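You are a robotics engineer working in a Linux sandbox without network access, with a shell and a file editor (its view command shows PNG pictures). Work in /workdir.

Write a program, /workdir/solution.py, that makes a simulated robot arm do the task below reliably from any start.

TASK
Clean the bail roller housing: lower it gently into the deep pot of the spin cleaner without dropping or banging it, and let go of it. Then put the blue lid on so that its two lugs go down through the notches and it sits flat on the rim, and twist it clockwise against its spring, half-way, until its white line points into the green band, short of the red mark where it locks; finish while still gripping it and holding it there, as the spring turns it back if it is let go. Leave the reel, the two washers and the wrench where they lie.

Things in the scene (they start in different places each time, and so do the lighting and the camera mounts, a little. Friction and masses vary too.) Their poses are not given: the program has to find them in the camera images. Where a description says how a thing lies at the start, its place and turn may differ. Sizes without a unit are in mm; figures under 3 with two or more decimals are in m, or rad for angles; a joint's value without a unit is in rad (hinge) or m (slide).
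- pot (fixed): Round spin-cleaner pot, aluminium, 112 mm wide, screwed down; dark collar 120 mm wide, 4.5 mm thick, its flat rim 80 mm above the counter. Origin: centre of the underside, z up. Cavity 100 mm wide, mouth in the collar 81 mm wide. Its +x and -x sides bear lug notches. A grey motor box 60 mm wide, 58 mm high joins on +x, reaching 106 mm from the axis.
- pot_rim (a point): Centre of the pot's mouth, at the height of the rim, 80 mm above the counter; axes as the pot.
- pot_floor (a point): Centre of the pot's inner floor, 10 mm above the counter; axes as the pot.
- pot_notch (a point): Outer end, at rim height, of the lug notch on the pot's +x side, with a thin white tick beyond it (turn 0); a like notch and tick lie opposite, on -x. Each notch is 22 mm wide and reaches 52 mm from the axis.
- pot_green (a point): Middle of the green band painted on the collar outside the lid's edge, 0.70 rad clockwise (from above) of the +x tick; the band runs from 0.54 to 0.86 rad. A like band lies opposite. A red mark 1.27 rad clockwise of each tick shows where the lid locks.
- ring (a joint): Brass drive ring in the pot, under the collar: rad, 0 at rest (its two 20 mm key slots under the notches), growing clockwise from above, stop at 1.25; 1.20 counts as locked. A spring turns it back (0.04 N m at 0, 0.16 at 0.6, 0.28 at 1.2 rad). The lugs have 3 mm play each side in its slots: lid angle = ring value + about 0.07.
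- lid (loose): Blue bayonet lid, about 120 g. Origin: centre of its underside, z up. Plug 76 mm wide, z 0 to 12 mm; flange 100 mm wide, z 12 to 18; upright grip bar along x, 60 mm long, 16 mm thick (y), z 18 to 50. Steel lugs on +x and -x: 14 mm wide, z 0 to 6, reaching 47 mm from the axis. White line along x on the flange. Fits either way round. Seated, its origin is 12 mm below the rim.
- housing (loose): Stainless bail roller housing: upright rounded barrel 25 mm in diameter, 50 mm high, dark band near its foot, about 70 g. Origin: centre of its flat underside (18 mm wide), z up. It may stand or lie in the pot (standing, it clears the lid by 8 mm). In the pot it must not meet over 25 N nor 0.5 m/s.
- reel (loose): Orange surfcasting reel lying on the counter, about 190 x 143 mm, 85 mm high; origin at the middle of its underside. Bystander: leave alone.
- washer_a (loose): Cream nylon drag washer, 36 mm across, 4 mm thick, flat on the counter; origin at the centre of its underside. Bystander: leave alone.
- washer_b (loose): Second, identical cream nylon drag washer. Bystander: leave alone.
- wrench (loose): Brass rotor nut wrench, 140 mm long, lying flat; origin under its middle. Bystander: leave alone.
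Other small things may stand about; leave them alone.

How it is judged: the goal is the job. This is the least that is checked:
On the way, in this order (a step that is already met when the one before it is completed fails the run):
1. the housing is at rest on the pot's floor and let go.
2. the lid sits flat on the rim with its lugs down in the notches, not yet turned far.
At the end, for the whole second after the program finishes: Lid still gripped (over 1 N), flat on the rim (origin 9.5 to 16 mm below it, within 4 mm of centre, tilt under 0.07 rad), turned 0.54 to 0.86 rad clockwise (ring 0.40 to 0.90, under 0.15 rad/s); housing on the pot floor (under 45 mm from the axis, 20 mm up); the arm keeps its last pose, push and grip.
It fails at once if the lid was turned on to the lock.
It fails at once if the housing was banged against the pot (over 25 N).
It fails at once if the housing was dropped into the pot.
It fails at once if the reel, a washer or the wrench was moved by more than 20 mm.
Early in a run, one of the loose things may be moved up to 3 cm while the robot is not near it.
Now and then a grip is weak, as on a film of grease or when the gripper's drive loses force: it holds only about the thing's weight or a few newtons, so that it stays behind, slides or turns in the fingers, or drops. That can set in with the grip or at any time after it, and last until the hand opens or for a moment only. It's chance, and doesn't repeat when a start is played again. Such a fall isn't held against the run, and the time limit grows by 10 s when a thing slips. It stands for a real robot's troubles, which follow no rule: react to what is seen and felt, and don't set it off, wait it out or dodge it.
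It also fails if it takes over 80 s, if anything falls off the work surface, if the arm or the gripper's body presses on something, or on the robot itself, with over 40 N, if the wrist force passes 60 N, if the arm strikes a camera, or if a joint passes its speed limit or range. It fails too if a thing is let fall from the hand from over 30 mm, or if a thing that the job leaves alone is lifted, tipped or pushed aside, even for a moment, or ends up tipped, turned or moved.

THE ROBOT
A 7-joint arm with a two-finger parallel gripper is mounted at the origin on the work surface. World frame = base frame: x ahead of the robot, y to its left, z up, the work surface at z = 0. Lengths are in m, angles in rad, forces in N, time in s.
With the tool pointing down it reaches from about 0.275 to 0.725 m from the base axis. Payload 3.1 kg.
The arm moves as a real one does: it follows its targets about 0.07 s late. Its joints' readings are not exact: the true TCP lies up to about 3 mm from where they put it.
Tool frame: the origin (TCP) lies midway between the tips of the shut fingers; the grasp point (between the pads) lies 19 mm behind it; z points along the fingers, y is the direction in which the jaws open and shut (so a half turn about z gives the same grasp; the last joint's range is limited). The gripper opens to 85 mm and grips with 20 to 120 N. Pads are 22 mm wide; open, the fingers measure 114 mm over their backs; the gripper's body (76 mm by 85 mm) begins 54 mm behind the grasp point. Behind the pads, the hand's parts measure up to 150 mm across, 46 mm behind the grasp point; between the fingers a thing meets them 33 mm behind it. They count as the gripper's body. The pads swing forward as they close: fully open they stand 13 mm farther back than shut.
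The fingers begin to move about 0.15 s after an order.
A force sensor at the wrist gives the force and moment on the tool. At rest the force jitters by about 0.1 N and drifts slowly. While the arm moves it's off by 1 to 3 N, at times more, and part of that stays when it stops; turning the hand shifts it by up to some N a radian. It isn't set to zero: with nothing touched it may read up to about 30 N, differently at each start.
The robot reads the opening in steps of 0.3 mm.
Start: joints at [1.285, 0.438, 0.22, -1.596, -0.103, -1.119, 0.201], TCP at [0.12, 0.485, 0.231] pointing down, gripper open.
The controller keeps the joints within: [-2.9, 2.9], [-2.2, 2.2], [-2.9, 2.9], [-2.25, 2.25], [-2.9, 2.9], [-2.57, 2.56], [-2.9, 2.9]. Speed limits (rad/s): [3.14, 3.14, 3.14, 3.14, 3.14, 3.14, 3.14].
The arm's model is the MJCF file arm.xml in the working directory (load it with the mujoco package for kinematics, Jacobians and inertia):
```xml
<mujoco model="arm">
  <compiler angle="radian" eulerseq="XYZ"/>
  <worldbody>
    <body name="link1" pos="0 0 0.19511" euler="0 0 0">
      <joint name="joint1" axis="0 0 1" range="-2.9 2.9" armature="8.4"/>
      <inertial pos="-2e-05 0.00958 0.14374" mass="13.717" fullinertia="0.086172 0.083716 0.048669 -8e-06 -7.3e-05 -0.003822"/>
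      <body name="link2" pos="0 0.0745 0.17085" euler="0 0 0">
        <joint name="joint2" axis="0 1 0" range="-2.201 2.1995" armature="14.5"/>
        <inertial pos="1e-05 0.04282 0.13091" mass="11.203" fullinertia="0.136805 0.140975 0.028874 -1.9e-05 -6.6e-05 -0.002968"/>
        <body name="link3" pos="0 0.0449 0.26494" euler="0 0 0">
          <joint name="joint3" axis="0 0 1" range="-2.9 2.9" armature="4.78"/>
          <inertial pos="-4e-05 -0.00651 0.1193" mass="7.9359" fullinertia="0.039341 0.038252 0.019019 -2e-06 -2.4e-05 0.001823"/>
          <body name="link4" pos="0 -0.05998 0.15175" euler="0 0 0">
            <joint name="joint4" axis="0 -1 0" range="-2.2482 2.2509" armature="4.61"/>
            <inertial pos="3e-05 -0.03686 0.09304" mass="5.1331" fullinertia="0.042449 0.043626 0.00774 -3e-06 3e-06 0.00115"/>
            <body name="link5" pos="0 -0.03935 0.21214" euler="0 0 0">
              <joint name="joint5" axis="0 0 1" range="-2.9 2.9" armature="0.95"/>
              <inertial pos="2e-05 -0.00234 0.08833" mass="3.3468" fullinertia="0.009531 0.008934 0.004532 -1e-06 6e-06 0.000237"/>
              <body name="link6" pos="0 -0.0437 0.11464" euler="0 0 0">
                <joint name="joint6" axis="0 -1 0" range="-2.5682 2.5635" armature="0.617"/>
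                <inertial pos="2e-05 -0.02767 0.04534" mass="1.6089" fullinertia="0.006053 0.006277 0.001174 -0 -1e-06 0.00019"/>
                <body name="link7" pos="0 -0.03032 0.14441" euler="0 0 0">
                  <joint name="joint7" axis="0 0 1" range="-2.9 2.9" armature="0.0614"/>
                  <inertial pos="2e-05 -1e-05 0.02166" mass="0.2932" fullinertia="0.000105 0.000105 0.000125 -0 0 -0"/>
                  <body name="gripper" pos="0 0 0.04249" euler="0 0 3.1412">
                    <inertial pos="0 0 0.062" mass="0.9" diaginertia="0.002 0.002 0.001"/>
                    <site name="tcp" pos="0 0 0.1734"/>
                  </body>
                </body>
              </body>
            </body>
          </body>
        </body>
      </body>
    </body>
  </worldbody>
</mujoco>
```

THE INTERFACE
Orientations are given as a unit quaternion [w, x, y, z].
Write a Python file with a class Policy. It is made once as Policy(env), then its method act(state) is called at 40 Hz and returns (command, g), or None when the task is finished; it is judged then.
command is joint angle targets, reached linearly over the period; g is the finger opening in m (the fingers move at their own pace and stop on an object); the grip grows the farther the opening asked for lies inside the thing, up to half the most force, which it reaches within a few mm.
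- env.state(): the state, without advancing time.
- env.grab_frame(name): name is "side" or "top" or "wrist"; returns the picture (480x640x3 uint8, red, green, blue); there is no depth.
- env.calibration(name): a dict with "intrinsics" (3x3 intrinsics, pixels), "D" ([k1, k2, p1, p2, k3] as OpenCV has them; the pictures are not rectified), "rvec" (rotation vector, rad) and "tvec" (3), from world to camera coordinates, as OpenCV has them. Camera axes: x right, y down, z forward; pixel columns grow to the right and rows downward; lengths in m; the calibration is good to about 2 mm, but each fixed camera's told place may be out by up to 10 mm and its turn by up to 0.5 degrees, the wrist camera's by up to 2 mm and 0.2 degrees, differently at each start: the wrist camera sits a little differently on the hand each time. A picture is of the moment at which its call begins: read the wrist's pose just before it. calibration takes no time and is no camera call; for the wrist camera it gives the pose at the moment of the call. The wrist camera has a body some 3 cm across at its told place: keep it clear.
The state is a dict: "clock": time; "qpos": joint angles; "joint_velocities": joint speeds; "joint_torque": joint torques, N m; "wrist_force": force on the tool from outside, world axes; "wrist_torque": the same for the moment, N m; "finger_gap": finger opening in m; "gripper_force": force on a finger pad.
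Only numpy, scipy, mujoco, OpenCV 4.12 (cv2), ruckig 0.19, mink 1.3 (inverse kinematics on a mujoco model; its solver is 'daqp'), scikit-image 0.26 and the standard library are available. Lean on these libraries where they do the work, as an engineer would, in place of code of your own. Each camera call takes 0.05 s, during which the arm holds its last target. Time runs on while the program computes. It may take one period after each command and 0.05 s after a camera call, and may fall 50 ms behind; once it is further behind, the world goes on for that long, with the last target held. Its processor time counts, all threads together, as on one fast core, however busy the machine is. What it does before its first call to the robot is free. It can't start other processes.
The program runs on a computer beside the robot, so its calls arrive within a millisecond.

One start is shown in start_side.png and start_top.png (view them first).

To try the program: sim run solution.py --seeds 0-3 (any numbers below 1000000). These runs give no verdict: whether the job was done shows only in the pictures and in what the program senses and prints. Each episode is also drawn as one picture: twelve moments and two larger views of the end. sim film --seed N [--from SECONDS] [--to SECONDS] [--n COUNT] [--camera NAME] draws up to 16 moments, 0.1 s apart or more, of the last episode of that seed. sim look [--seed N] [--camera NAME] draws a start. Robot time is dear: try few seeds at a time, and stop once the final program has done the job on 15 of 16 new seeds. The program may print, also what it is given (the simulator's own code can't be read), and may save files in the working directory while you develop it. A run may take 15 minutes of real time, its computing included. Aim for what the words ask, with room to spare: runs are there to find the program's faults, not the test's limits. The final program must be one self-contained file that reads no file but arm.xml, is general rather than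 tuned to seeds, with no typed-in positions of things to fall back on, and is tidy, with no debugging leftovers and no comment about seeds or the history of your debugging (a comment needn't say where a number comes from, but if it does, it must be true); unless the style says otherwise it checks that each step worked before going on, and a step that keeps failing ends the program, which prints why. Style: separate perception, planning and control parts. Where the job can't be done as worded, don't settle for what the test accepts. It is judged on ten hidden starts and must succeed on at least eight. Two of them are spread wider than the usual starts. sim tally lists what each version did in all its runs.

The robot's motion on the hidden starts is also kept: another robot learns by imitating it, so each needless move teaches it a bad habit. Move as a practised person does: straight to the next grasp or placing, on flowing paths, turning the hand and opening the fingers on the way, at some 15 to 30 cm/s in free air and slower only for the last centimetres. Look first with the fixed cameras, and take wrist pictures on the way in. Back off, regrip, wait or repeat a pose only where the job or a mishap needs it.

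View /workdir/start_side.png

View /workdir/start_top.png

```bash
cd /workdir; ls -la; sim --help; cat arm.xml | head -5; nproc; python -V
```

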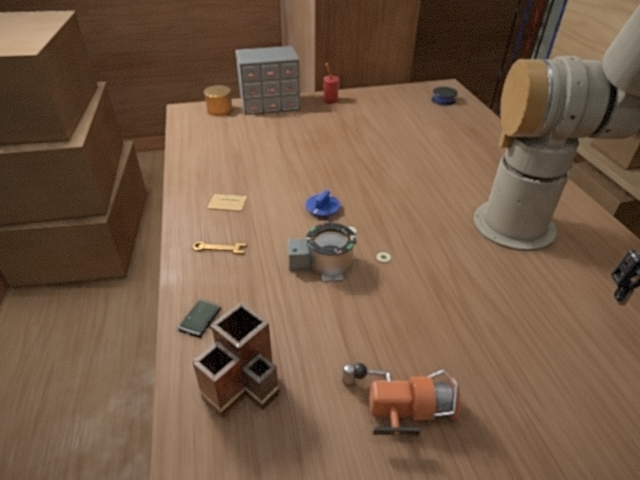

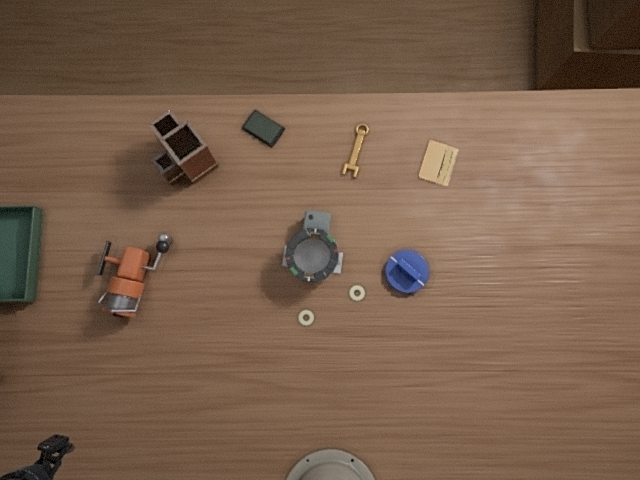

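```text
total 812
drwxr-xr-x  3 agent agent   4096 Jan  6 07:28 .
drwxr-xr-x 23 root  root    4096 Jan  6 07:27 ..
-rw-r--r--  1 agent agent   2438 Jan  1  1970 arm.xml
drwxr-xr-x  2 agent agent   4096 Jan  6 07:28 pics
-rw-r--r--  1 agent agent 409774 Jan  1  1970 start_side.png
-rw-r--r--  1 agent agent 400052 Jan  1  1970 start_top.png
usage: sim [-h] {run,look,film,tally} ...

positional arguments:
  {run,look,film,tally}

options:
  -h, --help            show this help message and exit
<mujoco model="arm">
  <compiler angle="radian" eulerseq="XYZ"/>
  <worldbody>
    <body name="link1" pos="0 0 0.19511" euler="0 0 0">
      <joint name="joint1" axis="0 0 1" range="-2.9 2.9" armature="8.4"/>
4
Python 3.13.15
```

```bash
cd /workdir; for c in run look film tally; do sim $c --help; done; ls pics; for s in 0 1 2 3; do sim look --seed $s; done; ls pics
```

```text
usage: sim run [-h] [--seeds SEEDS] [--film] program

positional arguments:
  program

options:
  -h, --help     show this help message and exit
  --seeds SEEDS
  --film
usage: sim look [-h] [--seed SEED] [--camera CAMERA]

options:
  -h, --help       show this help message and exit
  --seed SEED
  --camera CAMERA
usage: sim film [-h] [--seed SEED] [--from START] [--to STOP] [--n N]
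                [--camera CAMERA]

options:
  -h, --help       show this help message and exit
  --seed SEED
  --from START
  --to STOP
  --n N
  --camera CAMERA
usage: sim tally [-h] [program]

positional arguments:
  program

options:
  -h, --help  show this help message and exit
picture: /workdir/pics/look_1.png
picture: /workdir/pics/look_2.png
picture: /workdir/pics/look_3.png
picture: /workdir/pics/look_4.png
look_1.png
look_2.png
look_3.png
look_4.png
```

View /workdir/pics/look_1.png

View /workdir/pics/look_2.png

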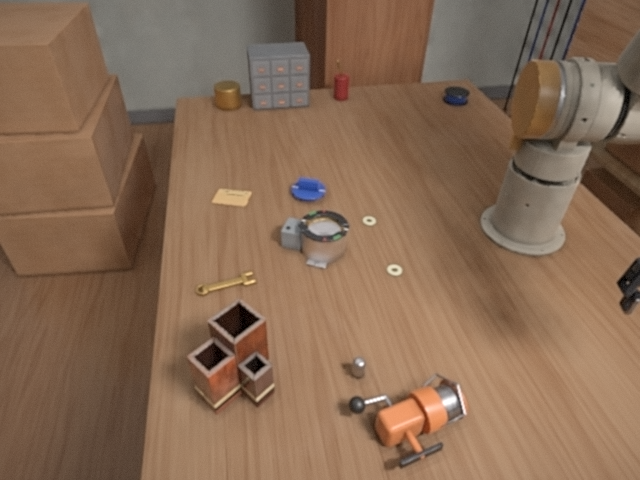

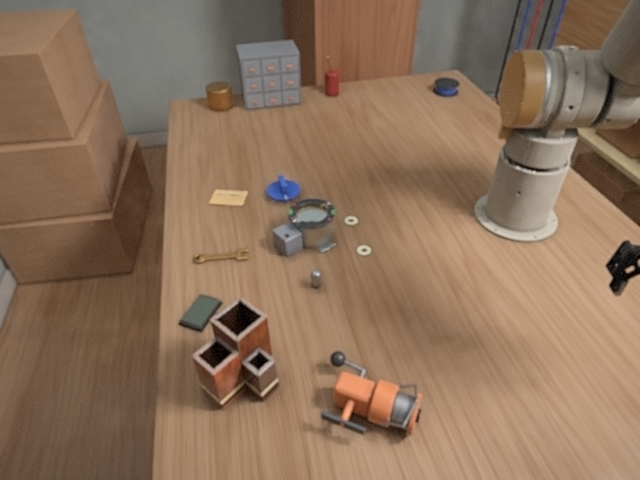

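```bash
cd /workdir; mkdir -p dev/d0; cat > dev/dump.py <<'E'
import numpy as np, pickle, time, os
class Policy:
    def __init__(s, env):
        s.env=env
    def act(s, st):
        e=s.env
        d={'state':st}
        for n in ('side','top','wrist'):
            c=e.calibration(n); d[n]=(e.grab_frame(n),c)
        k=len(os.listdir('/workdir/dev/d0'))
        pickle.dump(d,open('/workdir/dev/d0/%d_%d.pkl'%(time.time_ns(),os.getpid()),'wb'))
        print(st); print({n:d[n][1] for n in ('side','top','wrist')})
        return None
E
time sim run dev/dump.py --seeds 0-1; ls dev/d0 pics
```

```text
seed 0: ran (1.45 s)
  peaks (forces smoothed over 0.04 s; joint_speed as a share of its limit): {'wrist_N': 0.3, 'joint_speed': 0.0}
  printed:
    {'clock': 0.0, 'qpos': array([ 1.28538611,  0.445184  ,  0.22060635, -1.59596524, -0.10170265,
           -1.11937879,  0.20130766]), 'joint_velocities': array([-0.0087491 , -0.00373568, -0.00796794,  0.00197844, -0.00147029,
            0.00330179,  0.00087983]), 'joint_torque': array([-1.43318186e-02, -6.26133368e+01, -3.30181898e+00,  3.09577062e+01,
           -1.83248093e+00, -1.10330697e-01,  1.40810996e-02]), 'wrist_force': array([  5.82582038,  11.29778713, -18.93020764]), 'wrist_torque': array([ 0.29755279, -0.36075392, -0.12508813]), 'gripper_force': 0.0, 'finger_gap': 0.08532400000000001}
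    {'side': {'intrinsics': array([[471.73620884,   0.        , 313.74524188],
           [  0.        , 471.73620884, 234.52257464],
           [  0.        ,   0.        ,   1.        ]]), 'D': array([0.0227285, 0.       , 0.       , 0.       , 0.       ]), 'rvec': array([ 0.23510275,  2.76094544, -1.27214925]), 'tvec': array([ 0.56128715, -0.01813671,  1.28943803])}, 'top': {'intrinsics': array([[561.0455798 ,   0.        , 315.21621878],
           [  0.        , 561.0455798 , 231.20683129],
           [  0.        ,   0.        ,   1.        ]]), 'D': array([0.056826, 0.      , 0.      , 0.      , 0.      ]), 'rvec': array([ 2.11378789, -2.13512008,  0.20082922]), 'tvec': array([0.02577206, 0.58095452, 1.23076045])}, 'wrist': {'intrinsics': array([[483.26463019,   0.        , 320.01527649],
           [  0.        , 483.26463019, 234.14608864],
           [  0.        ,   0.        ,   1.        ]]), 'D': array([-0.05316523,  0.        ,  0.        ,  0.        ,  0.        ]), 'rvec': array([-2.81249687,  0.34155385,  0.05619753]), 'tvec': array([0.02627194, 0.43514068, 0.52758608])}}
seed 1: ran (1.45 s)
  peaks (forces smoothed over 0.04 s; joint_speed as a share of its limit): {'wrist_N': 0.3, 'joint_speed': 0.0}
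  printed:
    {'clock': 0.0, 'qpos': array([ 1.28539148,  0.44518893,  0.22059886, -1.59597059, -0.10170113,
           -1.11936458,  0.20129704]), 'joint_velocities': array([-0.00837457, -0.0027845 , -0.00308143,  0.00419416, -0.00114879,
            0.00135767,  0.00161361]), 'joint_torque': array([-1.22825127e-02, -6.25980880e+01, -3.29448833e+00,  3.09758582e+01,
           -1.81889751e+00, -1.04474096e-01,  1.38423447e-02]), 'wrist_force': array([  1.71020989, -10.69881199,  -4.87947555]), 'wrist_torque': array([-0.12364158,  0.0264722 , -0.11304731]), 'gripper_force': 0.0, 'finger_gap': 0.08532400000000001}
    {'side': {'intrinsics': array([[471.73620884,   0.        , 313.74524188],
           [  0.        , 471.73620884, 234.52257464],
           [  0.        ,   0.        ,   1.        ]]), 'D': array([0.0227285, 0.       , 0.       , 0.       , 0.       ]), 'rvec': array([ 0.30613515,  2.7730815 , -1.27422061]), 'tvec': array([ 0.55280457, -0.05001933,  1.31086942])}, 'top': {'intrinsics': array([[561.0455798 ,   0.        , 315.21621878],
           [  0.        , 561.0455798 , 231.20683129],
           [  0.        ,   0.        ,   1.        ]]), 'D': array([0.056826, 0.      , 0.      , 0.      , 0.      ]), 'rvec': array([ 2.09504101, -2.13827962,  0.20013392]), 'tvec': array([0.05231455, 0.57120057, 1.24787466])}, 'wrist': {'intrinsics': array([[483.26463019,   0.        , 320.01527649],
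           [  0.        , 483.26463019, 234.14608864],
           [  0.        ,   0.        ,   1.        ]]), 'D': array([-0.05316523,  0.        ,  0.        ,  0.        ,  0.        ]), 'rvec': array([-2.81249687,  0.34155385,  0.05619753]), 'tvec': array([0.02627183, 0.43514073, 0.52758583])}}
2 run
dev/d0:
1799220770875302176_1176.pkl
1799220770891248114_1177.pkl

pics:
look_1.png
look_2.png
look_3.png
look_4.png

real	0m8.736s
user	0m0.073s
sys	0m0.027s
```

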